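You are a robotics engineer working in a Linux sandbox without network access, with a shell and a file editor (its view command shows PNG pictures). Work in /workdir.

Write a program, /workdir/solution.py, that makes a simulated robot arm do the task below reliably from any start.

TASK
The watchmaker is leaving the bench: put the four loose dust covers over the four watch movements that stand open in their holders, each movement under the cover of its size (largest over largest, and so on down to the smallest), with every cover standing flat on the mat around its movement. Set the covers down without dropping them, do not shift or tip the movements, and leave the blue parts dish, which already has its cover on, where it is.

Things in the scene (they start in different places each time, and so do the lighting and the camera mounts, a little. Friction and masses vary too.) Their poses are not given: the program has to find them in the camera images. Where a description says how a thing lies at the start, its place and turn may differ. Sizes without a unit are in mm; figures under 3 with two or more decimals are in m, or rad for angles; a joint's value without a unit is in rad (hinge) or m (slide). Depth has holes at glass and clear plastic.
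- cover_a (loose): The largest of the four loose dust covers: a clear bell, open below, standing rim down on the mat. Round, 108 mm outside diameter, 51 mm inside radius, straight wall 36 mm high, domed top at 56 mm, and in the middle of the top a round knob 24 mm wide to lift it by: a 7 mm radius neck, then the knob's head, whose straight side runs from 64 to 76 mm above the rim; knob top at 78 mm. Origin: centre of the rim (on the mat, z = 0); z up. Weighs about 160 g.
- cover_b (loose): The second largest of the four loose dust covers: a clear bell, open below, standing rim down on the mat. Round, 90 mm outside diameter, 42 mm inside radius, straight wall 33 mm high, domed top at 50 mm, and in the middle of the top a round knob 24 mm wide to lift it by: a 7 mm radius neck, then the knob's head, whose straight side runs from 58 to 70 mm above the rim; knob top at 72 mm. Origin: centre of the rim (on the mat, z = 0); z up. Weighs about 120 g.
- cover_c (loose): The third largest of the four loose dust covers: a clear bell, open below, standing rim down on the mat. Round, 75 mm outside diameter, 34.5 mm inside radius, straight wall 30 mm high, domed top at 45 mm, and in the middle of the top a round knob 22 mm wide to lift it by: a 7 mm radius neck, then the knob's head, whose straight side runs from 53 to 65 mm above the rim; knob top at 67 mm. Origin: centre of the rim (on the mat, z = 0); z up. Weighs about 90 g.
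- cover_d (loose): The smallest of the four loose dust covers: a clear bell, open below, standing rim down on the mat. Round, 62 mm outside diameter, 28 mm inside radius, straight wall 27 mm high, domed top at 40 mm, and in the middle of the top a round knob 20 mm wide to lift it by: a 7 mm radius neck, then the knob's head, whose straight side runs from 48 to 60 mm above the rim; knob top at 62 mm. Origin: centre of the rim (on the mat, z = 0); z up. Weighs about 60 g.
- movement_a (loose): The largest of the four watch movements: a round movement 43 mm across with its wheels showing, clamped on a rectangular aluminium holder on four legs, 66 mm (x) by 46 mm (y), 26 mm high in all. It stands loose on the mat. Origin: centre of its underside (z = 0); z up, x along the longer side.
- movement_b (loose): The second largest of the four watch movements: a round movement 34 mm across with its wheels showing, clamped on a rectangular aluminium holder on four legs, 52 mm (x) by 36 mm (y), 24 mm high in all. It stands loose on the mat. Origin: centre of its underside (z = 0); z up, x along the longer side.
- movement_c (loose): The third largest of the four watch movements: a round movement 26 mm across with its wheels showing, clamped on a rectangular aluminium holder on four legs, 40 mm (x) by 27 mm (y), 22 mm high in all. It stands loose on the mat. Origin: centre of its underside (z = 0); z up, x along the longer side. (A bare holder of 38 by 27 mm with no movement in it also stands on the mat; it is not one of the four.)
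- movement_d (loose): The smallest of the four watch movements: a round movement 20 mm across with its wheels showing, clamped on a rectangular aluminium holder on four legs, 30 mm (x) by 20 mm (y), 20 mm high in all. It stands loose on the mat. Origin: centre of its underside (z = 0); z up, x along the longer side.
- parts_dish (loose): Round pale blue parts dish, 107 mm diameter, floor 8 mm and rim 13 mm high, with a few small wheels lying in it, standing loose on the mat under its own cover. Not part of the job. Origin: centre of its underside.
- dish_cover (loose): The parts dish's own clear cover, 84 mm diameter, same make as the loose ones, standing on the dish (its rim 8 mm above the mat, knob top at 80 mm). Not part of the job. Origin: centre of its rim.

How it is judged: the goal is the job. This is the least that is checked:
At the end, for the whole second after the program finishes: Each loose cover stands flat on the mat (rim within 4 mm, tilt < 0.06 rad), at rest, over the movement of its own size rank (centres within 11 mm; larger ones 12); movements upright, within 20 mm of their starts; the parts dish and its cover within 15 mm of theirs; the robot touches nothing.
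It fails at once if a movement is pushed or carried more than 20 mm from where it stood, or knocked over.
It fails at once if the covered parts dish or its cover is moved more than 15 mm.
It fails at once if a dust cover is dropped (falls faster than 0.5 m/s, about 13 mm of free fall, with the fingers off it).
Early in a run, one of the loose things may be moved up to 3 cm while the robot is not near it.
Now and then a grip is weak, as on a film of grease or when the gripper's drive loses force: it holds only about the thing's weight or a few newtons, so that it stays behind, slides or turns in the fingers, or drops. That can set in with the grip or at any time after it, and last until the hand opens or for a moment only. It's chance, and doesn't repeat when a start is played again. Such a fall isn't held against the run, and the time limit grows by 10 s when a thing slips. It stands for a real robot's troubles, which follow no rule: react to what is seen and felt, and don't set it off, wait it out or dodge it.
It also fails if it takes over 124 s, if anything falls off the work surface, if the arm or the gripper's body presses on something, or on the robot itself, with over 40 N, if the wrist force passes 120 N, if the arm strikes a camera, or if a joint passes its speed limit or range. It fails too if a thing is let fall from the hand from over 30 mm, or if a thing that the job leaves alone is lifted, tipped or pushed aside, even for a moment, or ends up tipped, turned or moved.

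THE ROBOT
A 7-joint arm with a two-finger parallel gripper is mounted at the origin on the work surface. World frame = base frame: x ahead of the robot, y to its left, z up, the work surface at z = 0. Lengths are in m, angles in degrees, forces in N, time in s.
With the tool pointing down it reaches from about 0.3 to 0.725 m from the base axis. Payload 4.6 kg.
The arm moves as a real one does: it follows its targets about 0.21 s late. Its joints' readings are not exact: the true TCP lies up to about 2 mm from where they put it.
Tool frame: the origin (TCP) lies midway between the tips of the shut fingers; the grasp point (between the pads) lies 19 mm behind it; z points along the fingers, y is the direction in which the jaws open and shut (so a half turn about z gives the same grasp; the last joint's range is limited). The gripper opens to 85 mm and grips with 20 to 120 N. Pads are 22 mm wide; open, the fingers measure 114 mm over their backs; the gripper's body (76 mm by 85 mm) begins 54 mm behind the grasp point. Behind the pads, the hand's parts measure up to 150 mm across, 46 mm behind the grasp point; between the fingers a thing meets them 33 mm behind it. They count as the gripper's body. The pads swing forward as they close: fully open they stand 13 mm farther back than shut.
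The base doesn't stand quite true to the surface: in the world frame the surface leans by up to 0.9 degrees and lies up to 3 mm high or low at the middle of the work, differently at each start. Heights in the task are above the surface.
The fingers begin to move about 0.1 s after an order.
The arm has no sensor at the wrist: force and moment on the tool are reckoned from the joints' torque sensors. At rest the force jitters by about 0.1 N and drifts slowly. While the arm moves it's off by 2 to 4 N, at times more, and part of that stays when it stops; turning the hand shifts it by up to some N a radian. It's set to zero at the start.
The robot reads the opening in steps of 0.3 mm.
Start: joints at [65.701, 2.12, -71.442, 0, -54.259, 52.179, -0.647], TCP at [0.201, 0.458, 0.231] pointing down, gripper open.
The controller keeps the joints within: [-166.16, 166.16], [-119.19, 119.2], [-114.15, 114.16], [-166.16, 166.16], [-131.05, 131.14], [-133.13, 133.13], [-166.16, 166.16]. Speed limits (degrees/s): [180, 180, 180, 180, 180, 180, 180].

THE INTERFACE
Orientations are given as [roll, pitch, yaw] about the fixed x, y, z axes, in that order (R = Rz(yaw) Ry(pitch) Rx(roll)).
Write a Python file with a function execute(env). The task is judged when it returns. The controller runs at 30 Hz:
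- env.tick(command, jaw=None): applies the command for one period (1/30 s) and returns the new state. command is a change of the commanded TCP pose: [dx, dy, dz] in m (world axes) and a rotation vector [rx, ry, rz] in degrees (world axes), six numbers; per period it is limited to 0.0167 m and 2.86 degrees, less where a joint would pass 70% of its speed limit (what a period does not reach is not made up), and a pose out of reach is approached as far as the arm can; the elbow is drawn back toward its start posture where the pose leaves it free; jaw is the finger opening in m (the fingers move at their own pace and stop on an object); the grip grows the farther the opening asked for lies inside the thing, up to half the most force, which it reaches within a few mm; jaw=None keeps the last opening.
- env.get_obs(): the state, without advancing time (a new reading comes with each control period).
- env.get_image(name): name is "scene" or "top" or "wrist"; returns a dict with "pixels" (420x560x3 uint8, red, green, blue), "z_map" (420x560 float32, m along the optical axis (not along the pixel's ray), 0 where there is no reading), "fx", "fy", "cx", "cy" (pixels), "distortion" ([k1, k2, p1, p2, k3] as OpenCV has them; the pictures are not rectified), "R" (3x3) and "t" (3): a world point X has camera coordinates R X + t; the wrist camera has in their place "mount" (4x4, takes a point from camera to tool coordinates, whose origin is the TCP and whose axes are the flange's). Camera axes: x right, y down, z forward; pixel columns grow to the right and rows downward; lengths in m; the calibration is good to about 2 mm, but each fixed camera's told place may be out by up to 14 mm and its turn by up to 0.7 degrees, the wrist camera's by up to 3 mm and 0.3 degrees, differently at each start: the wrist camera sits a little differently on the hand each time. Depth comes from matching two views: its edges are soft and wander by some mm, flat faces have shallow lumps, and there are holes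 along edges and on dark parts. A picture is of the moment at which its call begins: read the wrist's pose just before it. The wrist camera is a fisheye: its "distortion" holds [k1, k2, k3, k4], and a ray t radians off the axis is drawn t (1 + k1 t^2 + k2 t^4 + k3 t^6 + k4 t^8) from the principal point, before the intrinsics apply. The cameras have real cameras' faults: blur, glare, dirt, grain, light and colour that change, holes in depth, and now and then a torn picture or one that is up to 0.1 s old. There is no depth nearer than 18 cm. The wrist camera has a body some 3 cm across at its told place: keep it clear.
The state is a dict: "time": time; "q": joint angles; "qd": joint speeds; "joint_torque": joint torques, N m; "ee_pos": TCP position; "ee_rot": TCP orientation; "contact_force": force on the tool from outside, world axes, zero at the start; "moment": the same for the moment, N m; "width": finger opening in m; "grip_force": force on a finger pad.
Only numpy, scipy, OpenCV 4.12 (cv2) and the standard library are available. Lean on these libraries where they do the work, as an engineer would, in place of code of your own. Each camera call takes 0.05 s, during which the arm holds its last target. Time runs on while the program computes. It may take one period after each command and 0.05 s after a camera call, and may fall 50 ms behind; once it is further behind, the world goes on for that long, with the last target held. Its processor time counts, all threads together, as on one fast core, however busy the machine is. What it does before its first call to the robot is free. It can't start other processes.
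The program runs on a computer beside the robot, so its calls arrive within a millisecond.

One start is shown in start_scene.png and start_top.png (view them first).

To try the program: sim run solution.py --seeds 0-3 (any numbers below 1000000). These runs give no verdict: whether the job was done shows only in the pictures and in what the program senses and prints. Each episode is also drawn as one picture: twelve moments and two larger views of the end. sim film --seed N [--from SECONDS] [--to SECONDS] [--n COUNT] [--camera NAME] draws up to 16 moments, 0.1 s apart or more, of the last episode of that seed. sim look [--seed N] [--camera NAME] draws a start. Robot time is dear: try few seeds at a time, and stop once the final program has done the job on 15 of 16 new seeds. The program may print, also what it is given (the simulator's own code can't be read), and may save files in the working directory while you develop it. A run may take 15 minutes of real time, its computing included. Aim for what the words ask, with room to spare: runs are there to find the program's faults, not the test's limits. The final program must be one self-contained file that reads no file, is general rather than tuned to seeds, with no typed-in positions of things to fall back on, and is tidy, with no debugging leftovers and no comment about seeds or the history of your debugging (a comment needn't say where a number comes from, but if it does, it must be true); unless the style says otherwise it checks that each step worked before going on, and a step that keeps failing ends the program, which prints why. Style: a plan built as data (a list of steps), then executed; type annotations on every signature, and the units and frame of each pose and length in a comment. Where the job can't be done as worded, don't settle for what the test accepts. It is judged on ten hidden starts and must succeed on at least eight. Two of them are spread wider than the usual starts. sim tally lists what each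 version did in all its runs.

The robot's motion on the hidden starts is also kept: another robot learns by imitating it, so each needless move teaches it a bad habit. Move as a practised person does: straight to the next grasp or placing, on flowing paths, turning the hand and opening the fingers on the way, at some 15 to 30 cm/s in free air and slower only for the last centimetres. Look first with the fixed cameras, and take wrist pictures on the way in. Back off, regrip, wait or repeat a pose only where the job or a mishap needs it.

View /workdir/start_scene.png

View /workdir/start_top.png

```bash
cd /workdir; ls -la; sim --help; sim run --help; sim look --help; sim film --help; nproc; python3 -c "import matplotlib; print('mpl')"
```

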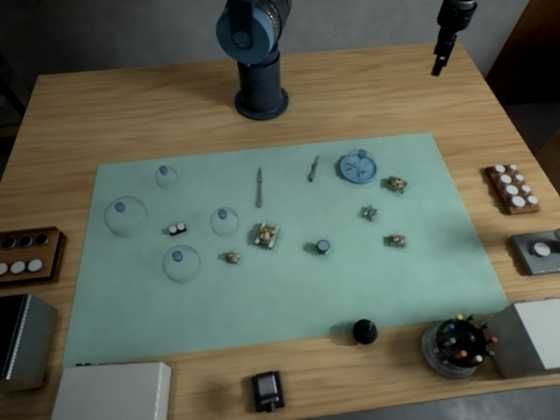

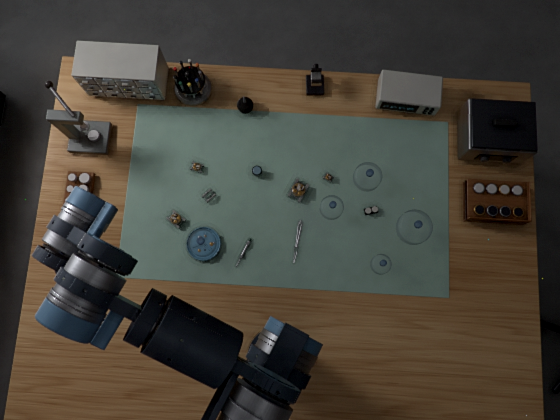

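```text
total 548
drwxr-xr-x  3 agent agent   4096 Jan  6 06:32 .
drwxr-xr-x 23 root  root    4096 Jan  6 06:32 ..
drwxr-xr-x  2 agent agent   4096 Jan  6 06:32 pics
-rw-r--r--  1 agent agent 258184 Jan  1  1970 start_scene.png
-rw-r--r--  1 agent agent 282870 Jan  1  1970 start_top.png
usage: sim [-h] {run,look,film,tally} ...

positional arguments:
  {run,look,film,tally}

options:
  -h, --help            show this help message and exit
usage: sim run [-h] [--seeds SEEDS] [--film] program

positional arguments:
  program

options:
  -h, --help     show this help message and exit
  --seeds SEEDS
  --film
usage: sim look [-h] [--seed SEED] [--camera CAMERA]

options:
  -h, --help       show this help message and exit
  --seed SEED
  --camera CAMERA
usage: sim film [-h] [--seed SEED] [--from START] [--to STOP] [--n N]
                [--camera CAMERA]

options:
  -h, --help       show this help message and exit
  --seed SEED
  --from START
  --to STOP
  --n N
  --camera CAMERA
4
Traceback (most recent call last):
  File "<string>", line 1, in <module>
    import matplotlib; print('mpl')
    ^^^^^^^^^^^^^^^^^
ModuleNotFoundError: No module named 'matplotlib'
```

```bash
cd /workdir; mkdir -p data; cat > cap.py <<'E'
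import pickle, time, os, numpy as np
def execute(env):
    d={'obs':env.get_obs()}
    for n in ['top','scene','wrist']:
        d[n]=[env.get_image(n) for _ in range(3 if n!='wrist' else 1)]
    k=len(os.listdir('/workdir/data'))
    fn='/workdir/data/s_%d.pkl'%(abs(hash(d['top'][0]['t'].tobytes()))%100000)
    pickle.dump(d,open(fn,'wb'))
    print(fn, d['obs'])
    for n in ['top','scene','wrist']:
        print(n,{k:v for k,v in d[n][0].items() if k not in('pixels','z_map')})
E
sim run cap.py --seeds 0-1; ls data pics; sim tally
```

```text
seed 0: ran (1.65 s)
  peaks (forces smoothed over 0.04 s; joint_speed as a share of its limit): {'wrist_N': 0.03, 'joint_speed': 0.0}
  printed:
    /workdir/data/s_54289.pkl {'time': 0.0, 'q': array([ 6.57005849e+01,  2.13013281e+00, -7.14589258e+01,  3.61277209e-03,
           -5.42697550e+01,  5.21776289e+01, -6.46415863e-01]), 'qd': array([-0.1449548 , -0.05183724, -0.11863173, -0.00433181,  0.08964881,
            0.22765678,  0.01329042]), 'joint_torque': array([-1.91873952e-01, -5.09731757e+01,  4.82728808e+01, -3.03231566e+00,
            6.99144467e+00,  5.02767734e-02,  4.82684893e-02]), 'ee_pos': array([0.20049846, 0.45784412, 0.2310273 ]), 'ee_rot': array([-1.79996125e+02,  3.64012030e-02,  6.63460815e+01]), 'contact_force': array([0., 0., 0.]), 'moment': array([-0.00210303, -0.00136032, -0.00316329]), 'grip_force': 0.0, 'width': 0.08534699999999999}
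    top {'fx': 529.9583333333334, 'fy': 529.4683333333334, 'cx': 280.16499999999996, 'cy': 204.73999999999998, 'distortion': array([0., 0., 0., 0., 0.]), 'R': array([[-0.02544346, -0.99961424, -0.01113599],
           [-0.97815223,  0.02719323, -0.20610374],
           [ 0.20632706,  0.0056487 , -0.97846678]]), 't': array([0.01198133, 0.47515542, 1.60927411])}
    scene {'fx': 370.37, 'fy': 370.37, 'cx': 279.5, 'cy': 209.5, 'distortion': array([-0.05,  0.06,  0.  ,  0.  ,  0.  ]), 'R': array([[ 0.08865242,  0.9959021 ,  0.01788165],
           [ 0.84488861, -0.06567727, -0.53089522],
           [-0.52754525,  0.06217315, -0.84724879]]), 't': array([-0.05746357, -0.36244609,  1.26357089])}
    wrist {'fx': 366.8875, 'fy': 366.625, 'cx': 279.5, 'cy': 209.5, 'distortion': array([-0.012,  0.   ,  0.   ,  0.   ]), 'mount': array([[-3.70664236e-04, -9.56172284e-01, -2.92804414e-01,
             7.41946984e-02],
           [ 9.99999859e-01, -2.42986158e-04, -4.72423047e-04,
             1.34879288e-02],
           [ 3.80570404e-04, -2.92804548e-01,  9.56172240e-01,
            -1.41402187e-01],
           [ 0.00000000e+00,  0.00000000e+00,  0.00000000e+00,
             1.00000000e+00]])}
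seed 1: ran (1.65 s)
  peaks (forces smoothed over 0.04 s; joint_speed as a share of its limit): {'wrist_N': 0.03, 'joint_speed': 0.0}
  printed:
    /workdir/data/s_73386.pkl {'time': 0.0, 'q': array([ 6.57014363e+01,  2.12746863e+00, -7.14499146e+01,  3.00222798e-03,
           -5.42697983e+01,  5.21794692e+01, -6.47723627e-01]), 'qd': array([-0.10946207, -0.06525551,  0.23813659,  0.11645729,  0.06175078,
            0.12719637,  0.05033848]), 'joint_torque': array([-6.58395359e-01, -5.52178278e+01,  5.25874401e+01, -3.03482795e+00,
            7.18029373e+00,  2.05799554e-02,  4.74868459e-02]), 'ee_pos': array([0.20051449, 0.45788561, 0.23112753]), 'ee_rot': array([-1.79996820e+02,  2.66165739e-02,  6.63480679e+01]), 'contact_force': array([0., 0., 0.]), 'moment': array([ 0.00312156, -0.00714199,  0.00211303]), 'grip_force': 0.0, 'width': 0.08534699999999999}
    top {'fx': 529.9583333333334, 'fy': 529.4683333333334, 'cx': 280.16499999999996, 'cy': 204.73999999999998, 'distortion': array([0., 0., 0., 0., 0.]), 'R': array([[-0.03378317, -0.99933809, -0.01349354],
           [-0.97917003,  0.0358    , -0.19986098],
           [ 0.20021175,  0.00646053, -0.97973135]]), 't': array([0.04594988, 0.46042352, 1.62937248])}
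    scene {'fx': 370.37, 'fy': 370.37, 'cx': 279.5, 'cy': 209.5, 'distortion': array([-0.05,  0.06,  0.  ,  0.  ,  0.  ]), 'R': array([[ 0.14099276,  0.98998343,  0.0073379 ],
           [ 0.8241315 , -0.1132588 , -0.55495921],
           [-0.54856934,  0.08429263, -0.8318452 ]]), 't': array([-0.0905959 , -0.36817381,  1.23595565])}
    wrist {'fx': 366.8875, 'fy': 366.625, 'cx': 279.5, 'cy': 209.5, 'distortion': array([-0.012,  0.   ,  0.   ,  0.   ]), 'mount': array([[-3.70664236e-04, -9.56172284e-01, -2.92804414e-01,
             7.41949900e-02],
           [ 9.99999859e-01, -2.42986158e-04, -4.72423047e-04,
             1.34842709e-02],
           [ 3.80570404e-04, -2.92804548e-01,  9.56172240e-01,
            -1.41400404e-01],
           [ 0.00000000e+00,  0.00000000e+00,  0.00000000e+00,
             1.00000000e+00]])}
2 run
data:
s_54289.pkl
s_73386.pkl

pics:
version 1, cap.py: 2 runs, on seeds 0-1; peak wrist force 0 N, highest fall 0 mm, largest shift of a thing to be left alone 0 mm
The program as it stands hasn't run.
```

```bash
cd /workdir; mv data/s_54289.pkl data/s0.pkl; mv data/s_73386.pkl data/s1.pkl; sed -i "s/print(fn, d\['obs'\])/print(fn); return/" cap.py; sim run cap.py --seeds 2-11 | tee /tmp/o.txt | grep -c ran; i=2; for f in $(grep -o '/workdir/data/s_[0-9]*.pkl' /tmp/o.txt); do mv $f data/s$i.pkl; i=$((i+1)); done; ls data
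cat > v.py <<'E'
import pickle,cv2,numpy as np
def ortho(im,z=0.0,res=0.001):
    xs=np.arange(0.8,0.2,-res); ys=np.arange(0.55,-0.55,-res)
    X,Y=np.meshgrid(xs,ys,indexing='ij')
    P=np.stack([X,Y,np.full_like(X,z)],-1).reshape(-1,3)
    K=np.array([[im['fx'],0,im['cx']],[0,im['fy'],im['cy']],[0,0,1]])
    uv,_=cv2.projectPoints(P,cv2.Rodrigues(im['R'])[0],im['t'],K,im['distortion'])
    uv=uv.reshape(*X.shape,2).astype(np.float32)
    return cv2.remap(im['pixels'],uv[...,0],uv[...,1],cv2.INTER_CUBIC)
if __name__=='__main__':
  for g in range(3):
    rows=[]
    for s in range(g*4,g*4+4):
        d=pickle.load(open(f'data/s{s}.pkl','rb'))
        rows.append(np.hstack([ortho(d['top'][0]),ortho(d['scene'][0])]))
    cv2.imwrite(f'pics/o{g}.png',cv2.resize(np.vstack(rows),None,fx=.8,fy=.8)[...,::-1])
E
python3 v.py
```

View /workdir/pics/o0.png

View /workdir/pics/o1.png

View /workdir/pics/o2.png

```text
10
s0.pkl
s1.pkl
s10.pkl
s11.pkl
s2.pkl
s3.pkl
s4.pkl
s5.pkl
s6.pkl
s7.pkl
s8.pkl
s9.pkl
```

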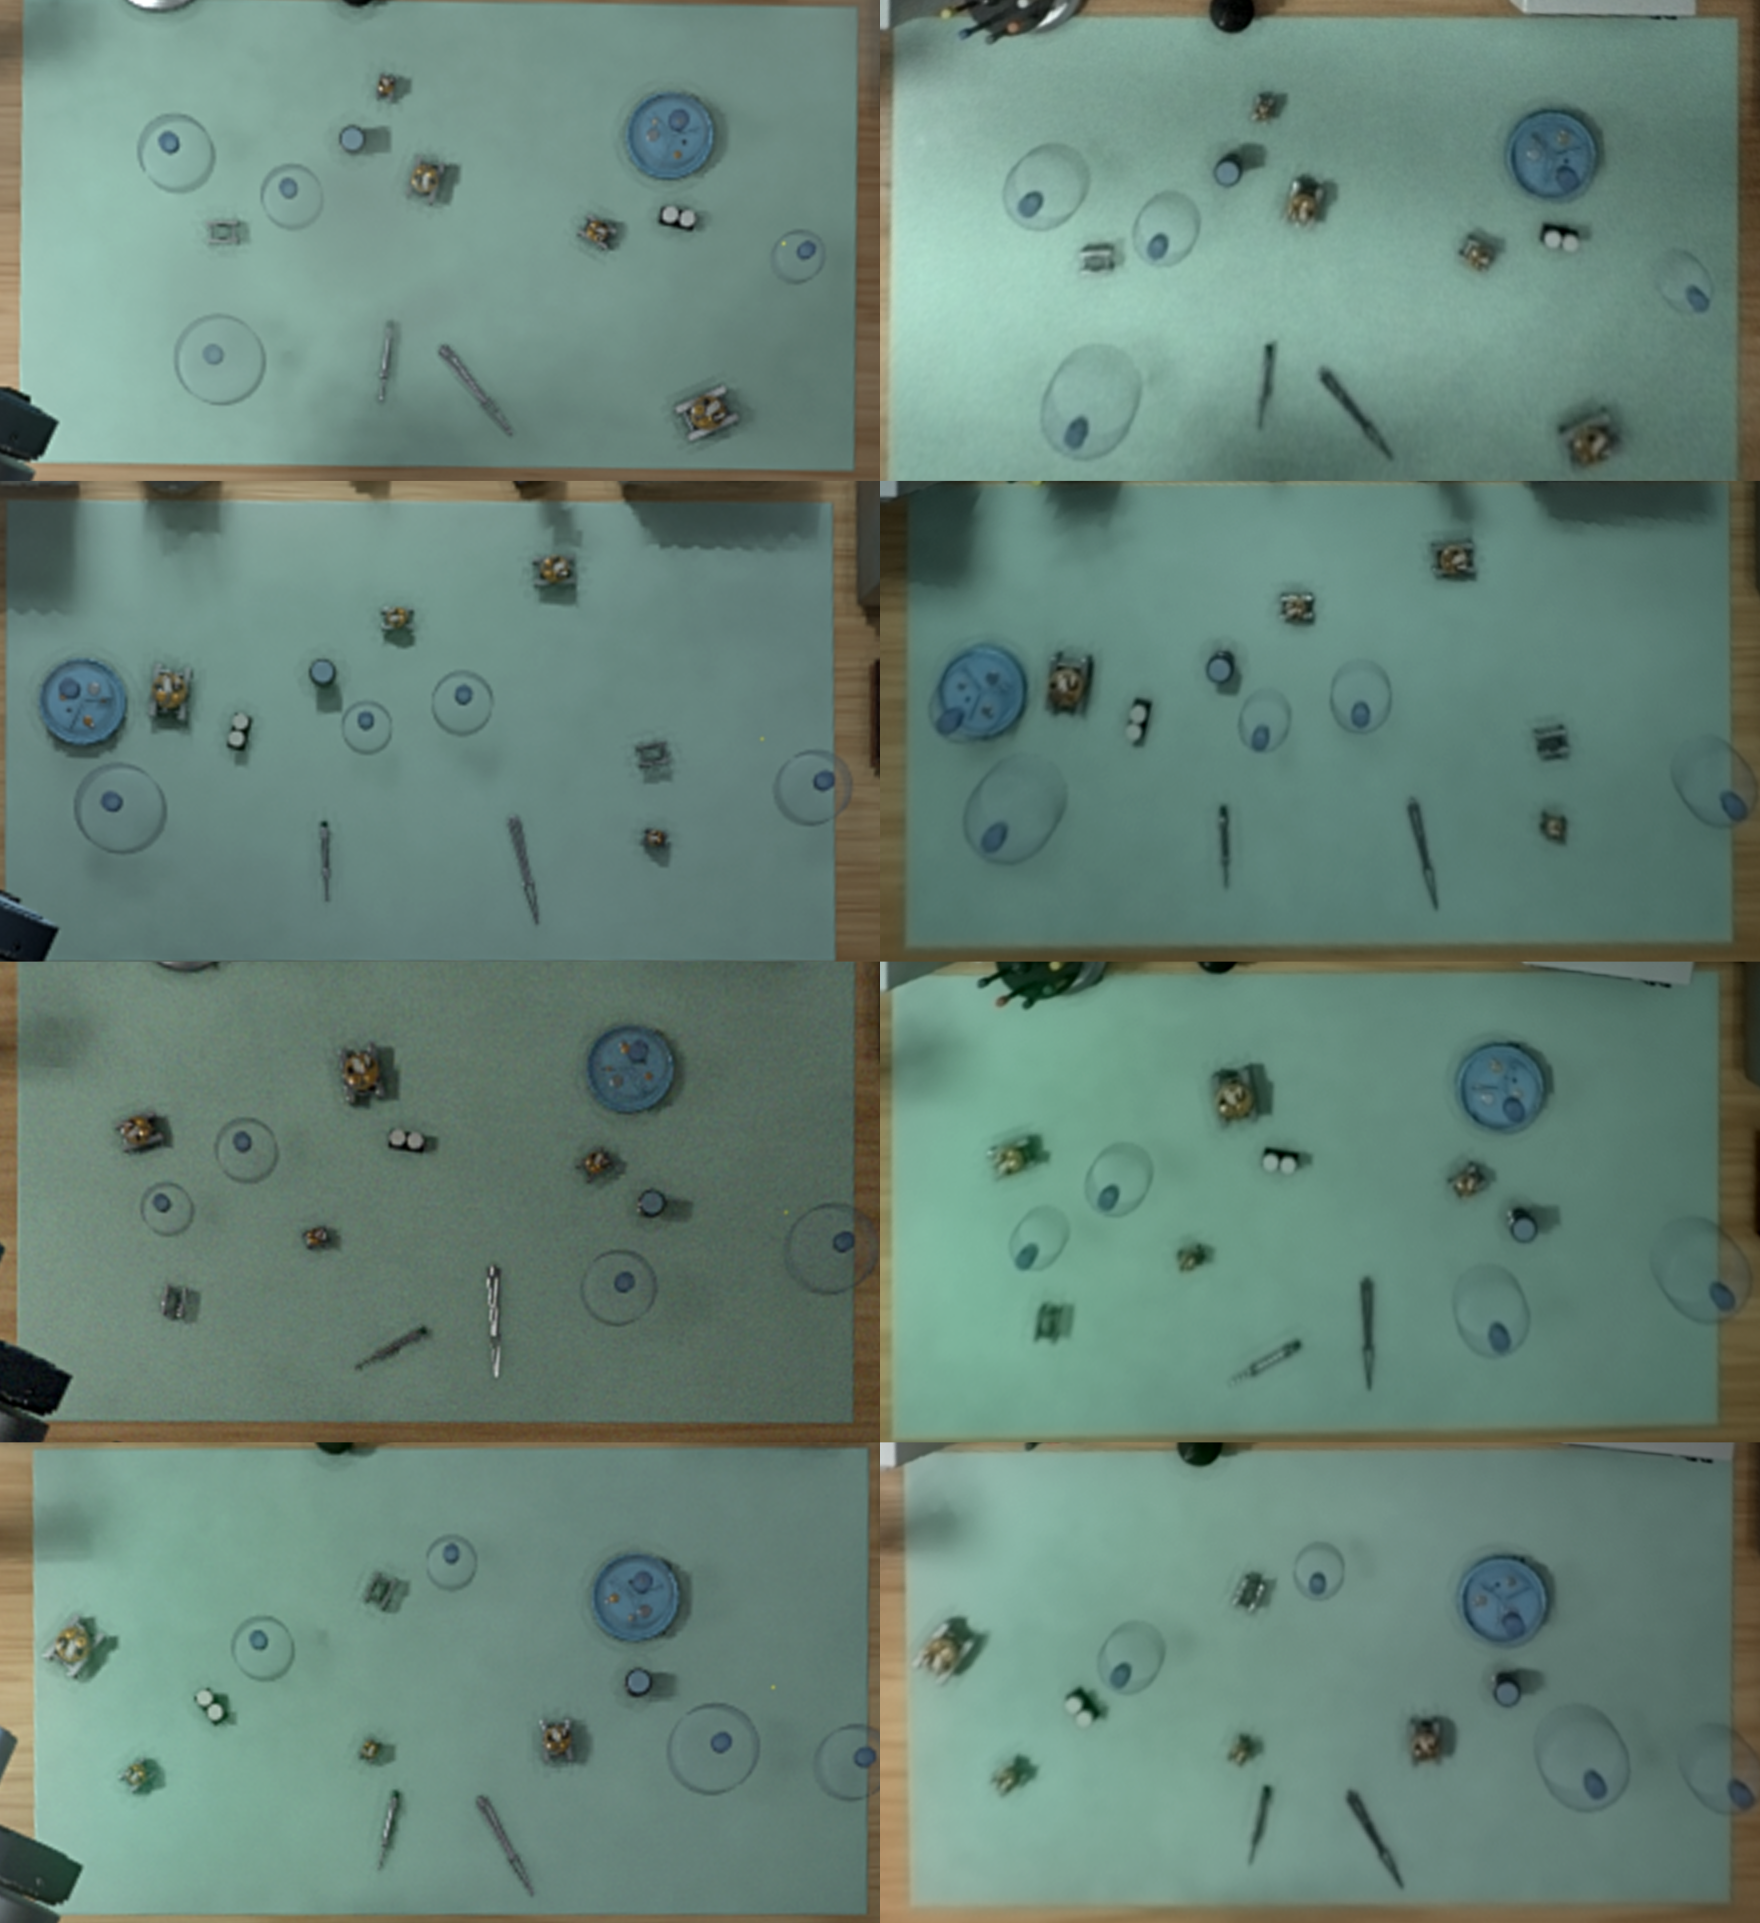

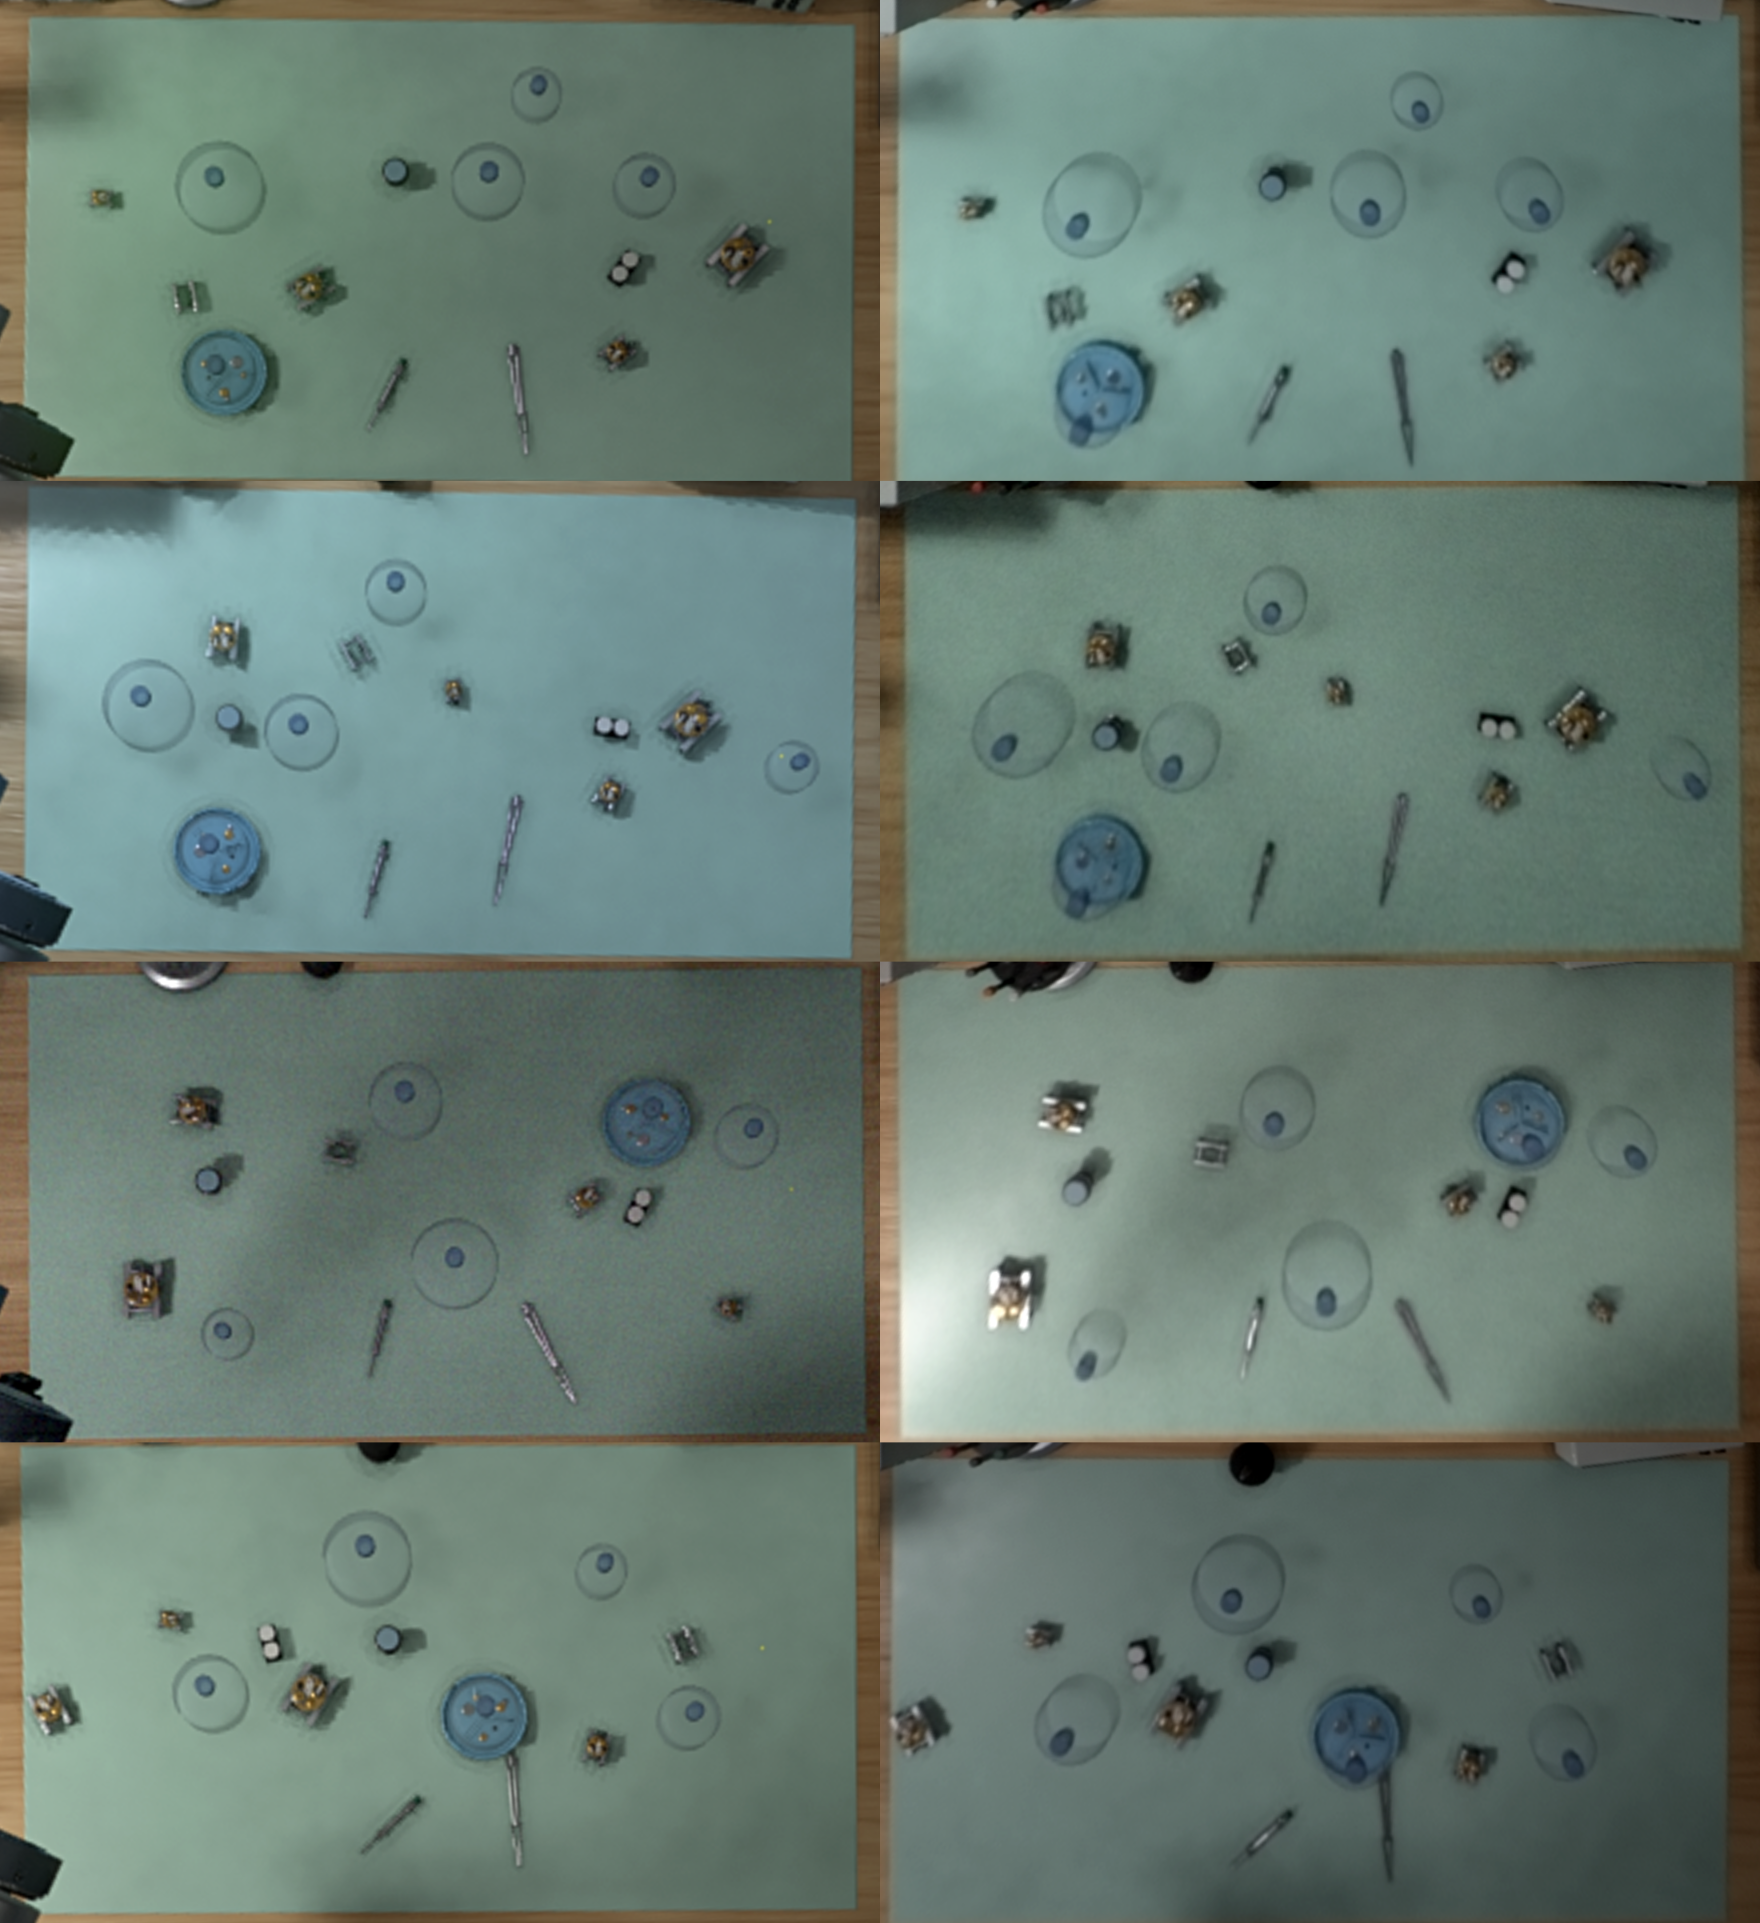

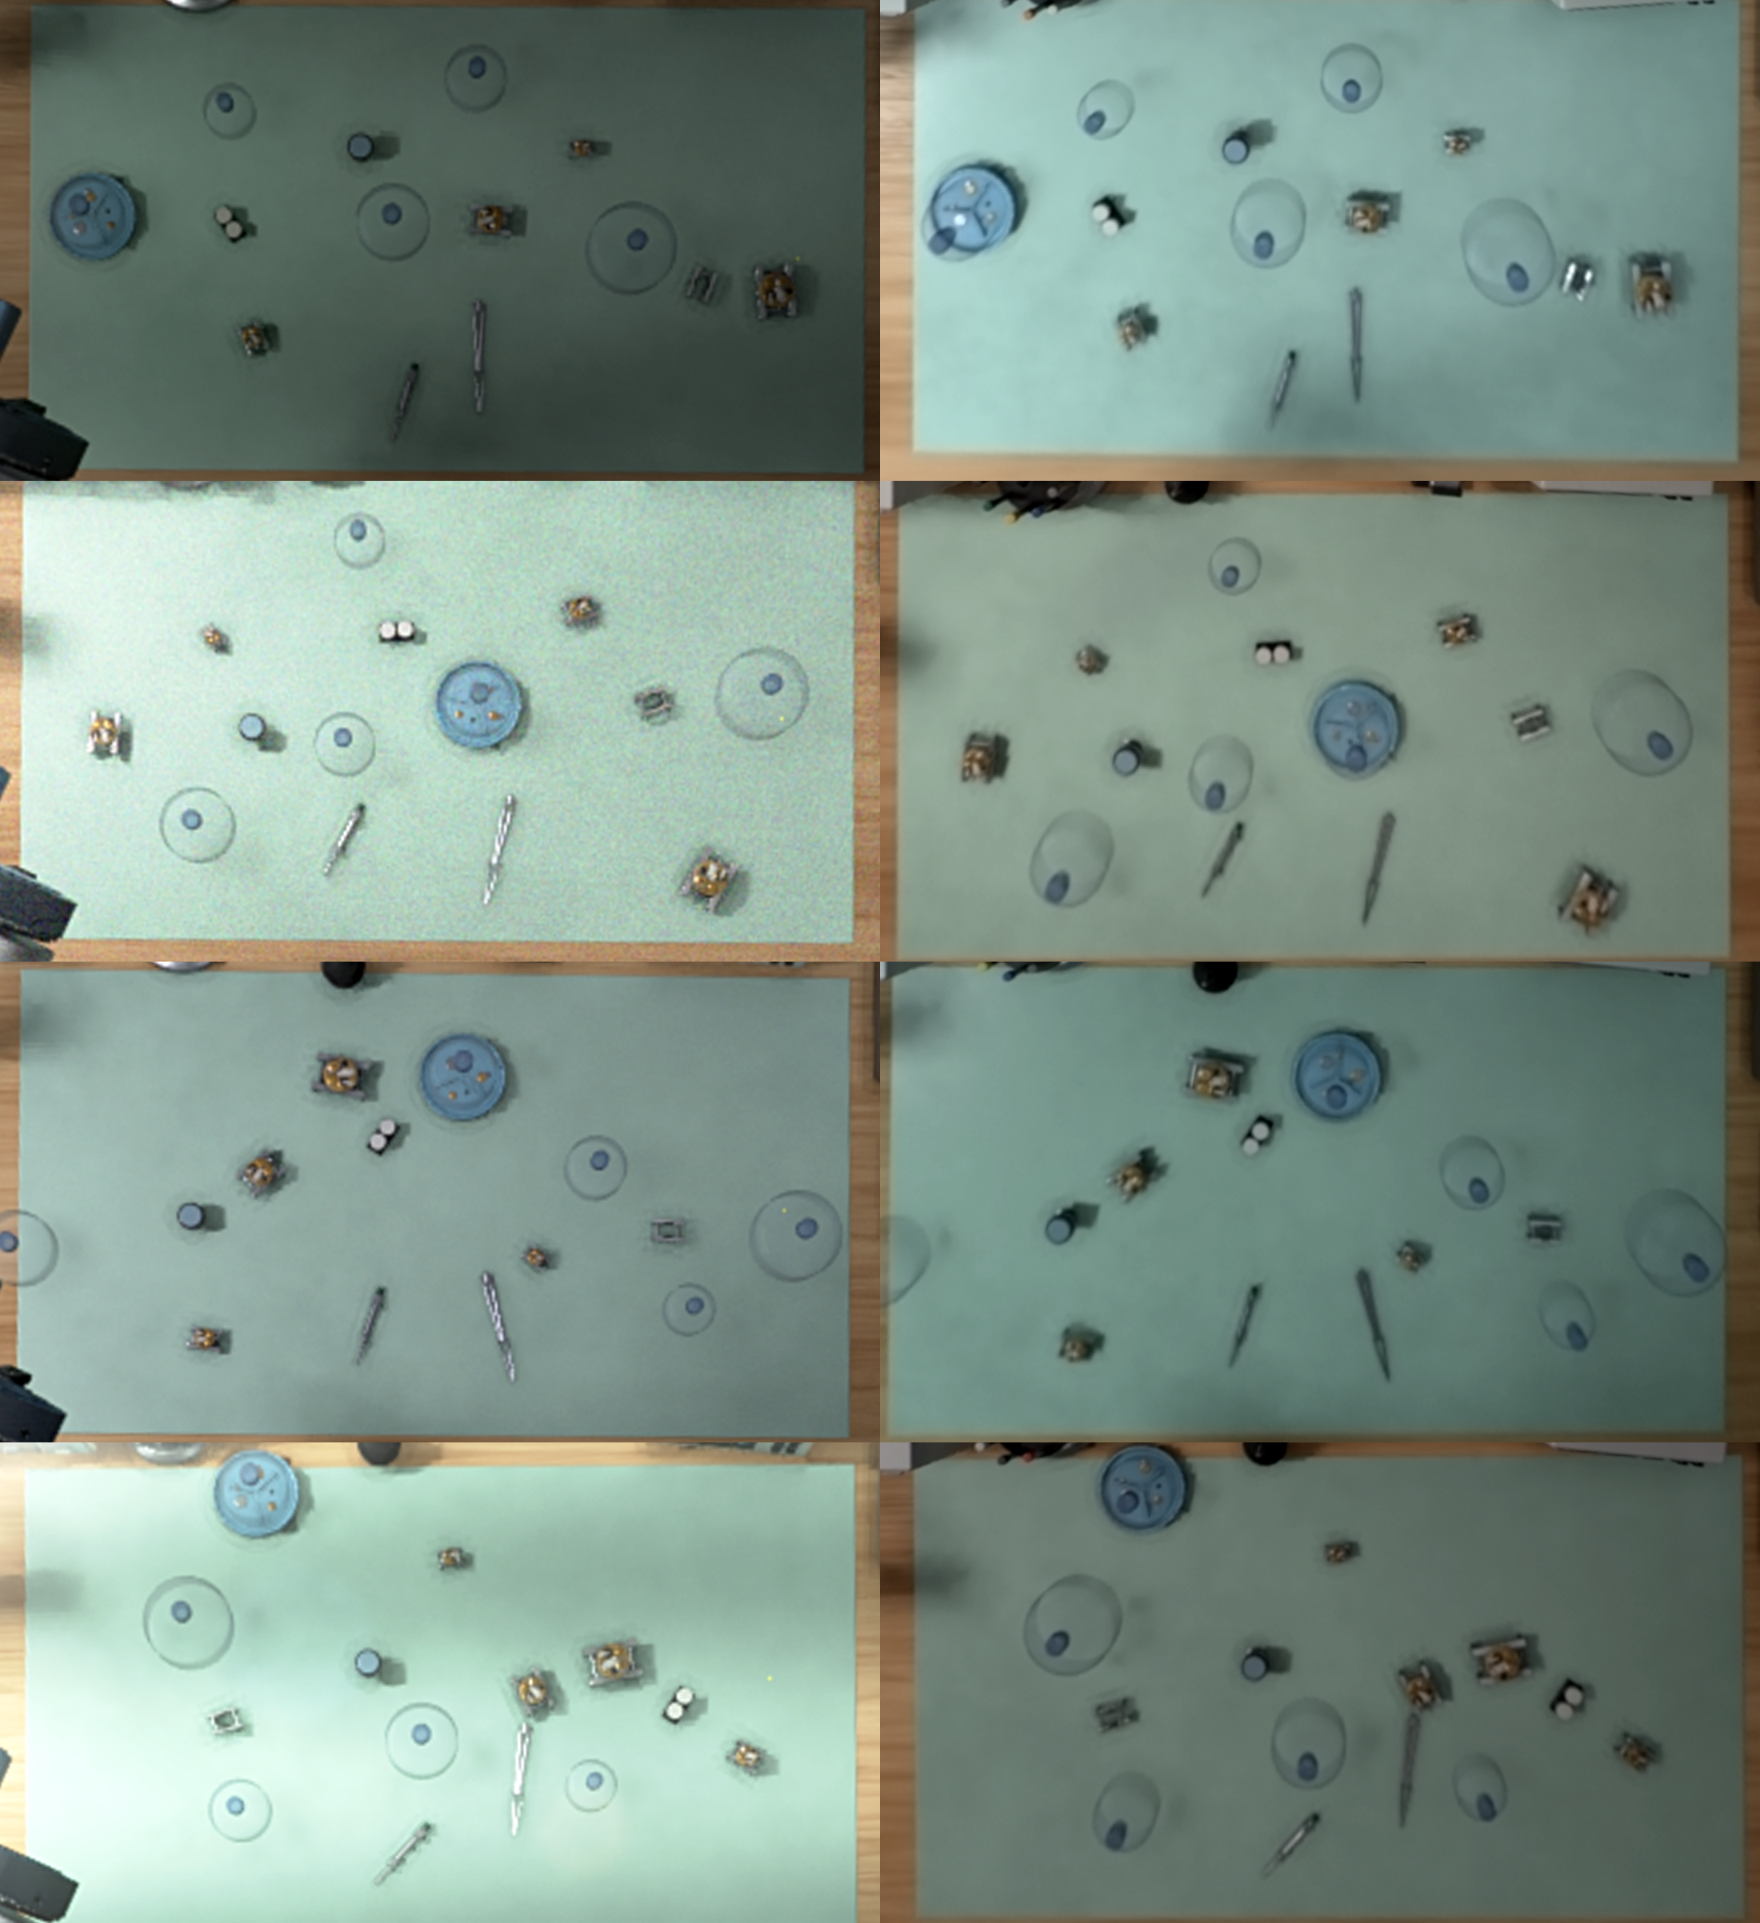

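```bash
cd /workdir; cat > v2.py <<'E'
import pickle,cv2,numpy as np
def world(im):
    K=np.array([[im['fx'],0,im['cx']],[0,im['fy'],im['cy']],[0,0,1]])
    u,v=np.meshgrid(np.arange(560.),np.arange(420.))
    n=cv2.undistortPoints(np.stack([u,v],-1).reshape(-1,1,2),K,im['distortion']).reshape(420,560,2)
    P=np.dstack([n,np.ones((420,560))])*im['z_map'][...,None]
    return (P-im['t'])@im['R']
rows=[]
for s in (0,2,11):
    d=pickle.load(open(f'data/s{s}.pkl','rb'))
    r=[]
    for n in('top','scene'):
        im=d[n][0];W=world(im)
        c=cv2.applyColorMap(np.clip((W[...,2]+.02)/.07*255,0,255).astype(np.uint8),cv2.COLORMAP_JET);c[im['z_map']==0]=0
        r.append(cv2.resize(c[80:380,80:500],None,fx=1.4,fy=1.4,interpolation=0))
    r.append(d['wrist'][0]['pixels'][...,::-1])
    rows.append(np.hstack(r))
    print([ -d[n][0]['R'].T@d[n][0]['t'] for n in ('top','scene')])
cv2.imwrite('pics/d.png',np.vstack(rows))
E
python3 v2.py
```

View /workdir/pics/d.png

```text
[array([ 0.13304239, -0.01003462,  1.67268599]), array([ 0.97791168, -0.04513656,  0.87916555])]
[array([0.11916789, 0.01297719, 1.69759756]), array([ 0.99215967, -0.03409114,  0.85526265])]
[array([0.10207107, 0.01495348, 1.69380315]), array([ 0.96596176, -0.01502367,  0.85638384])]
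```

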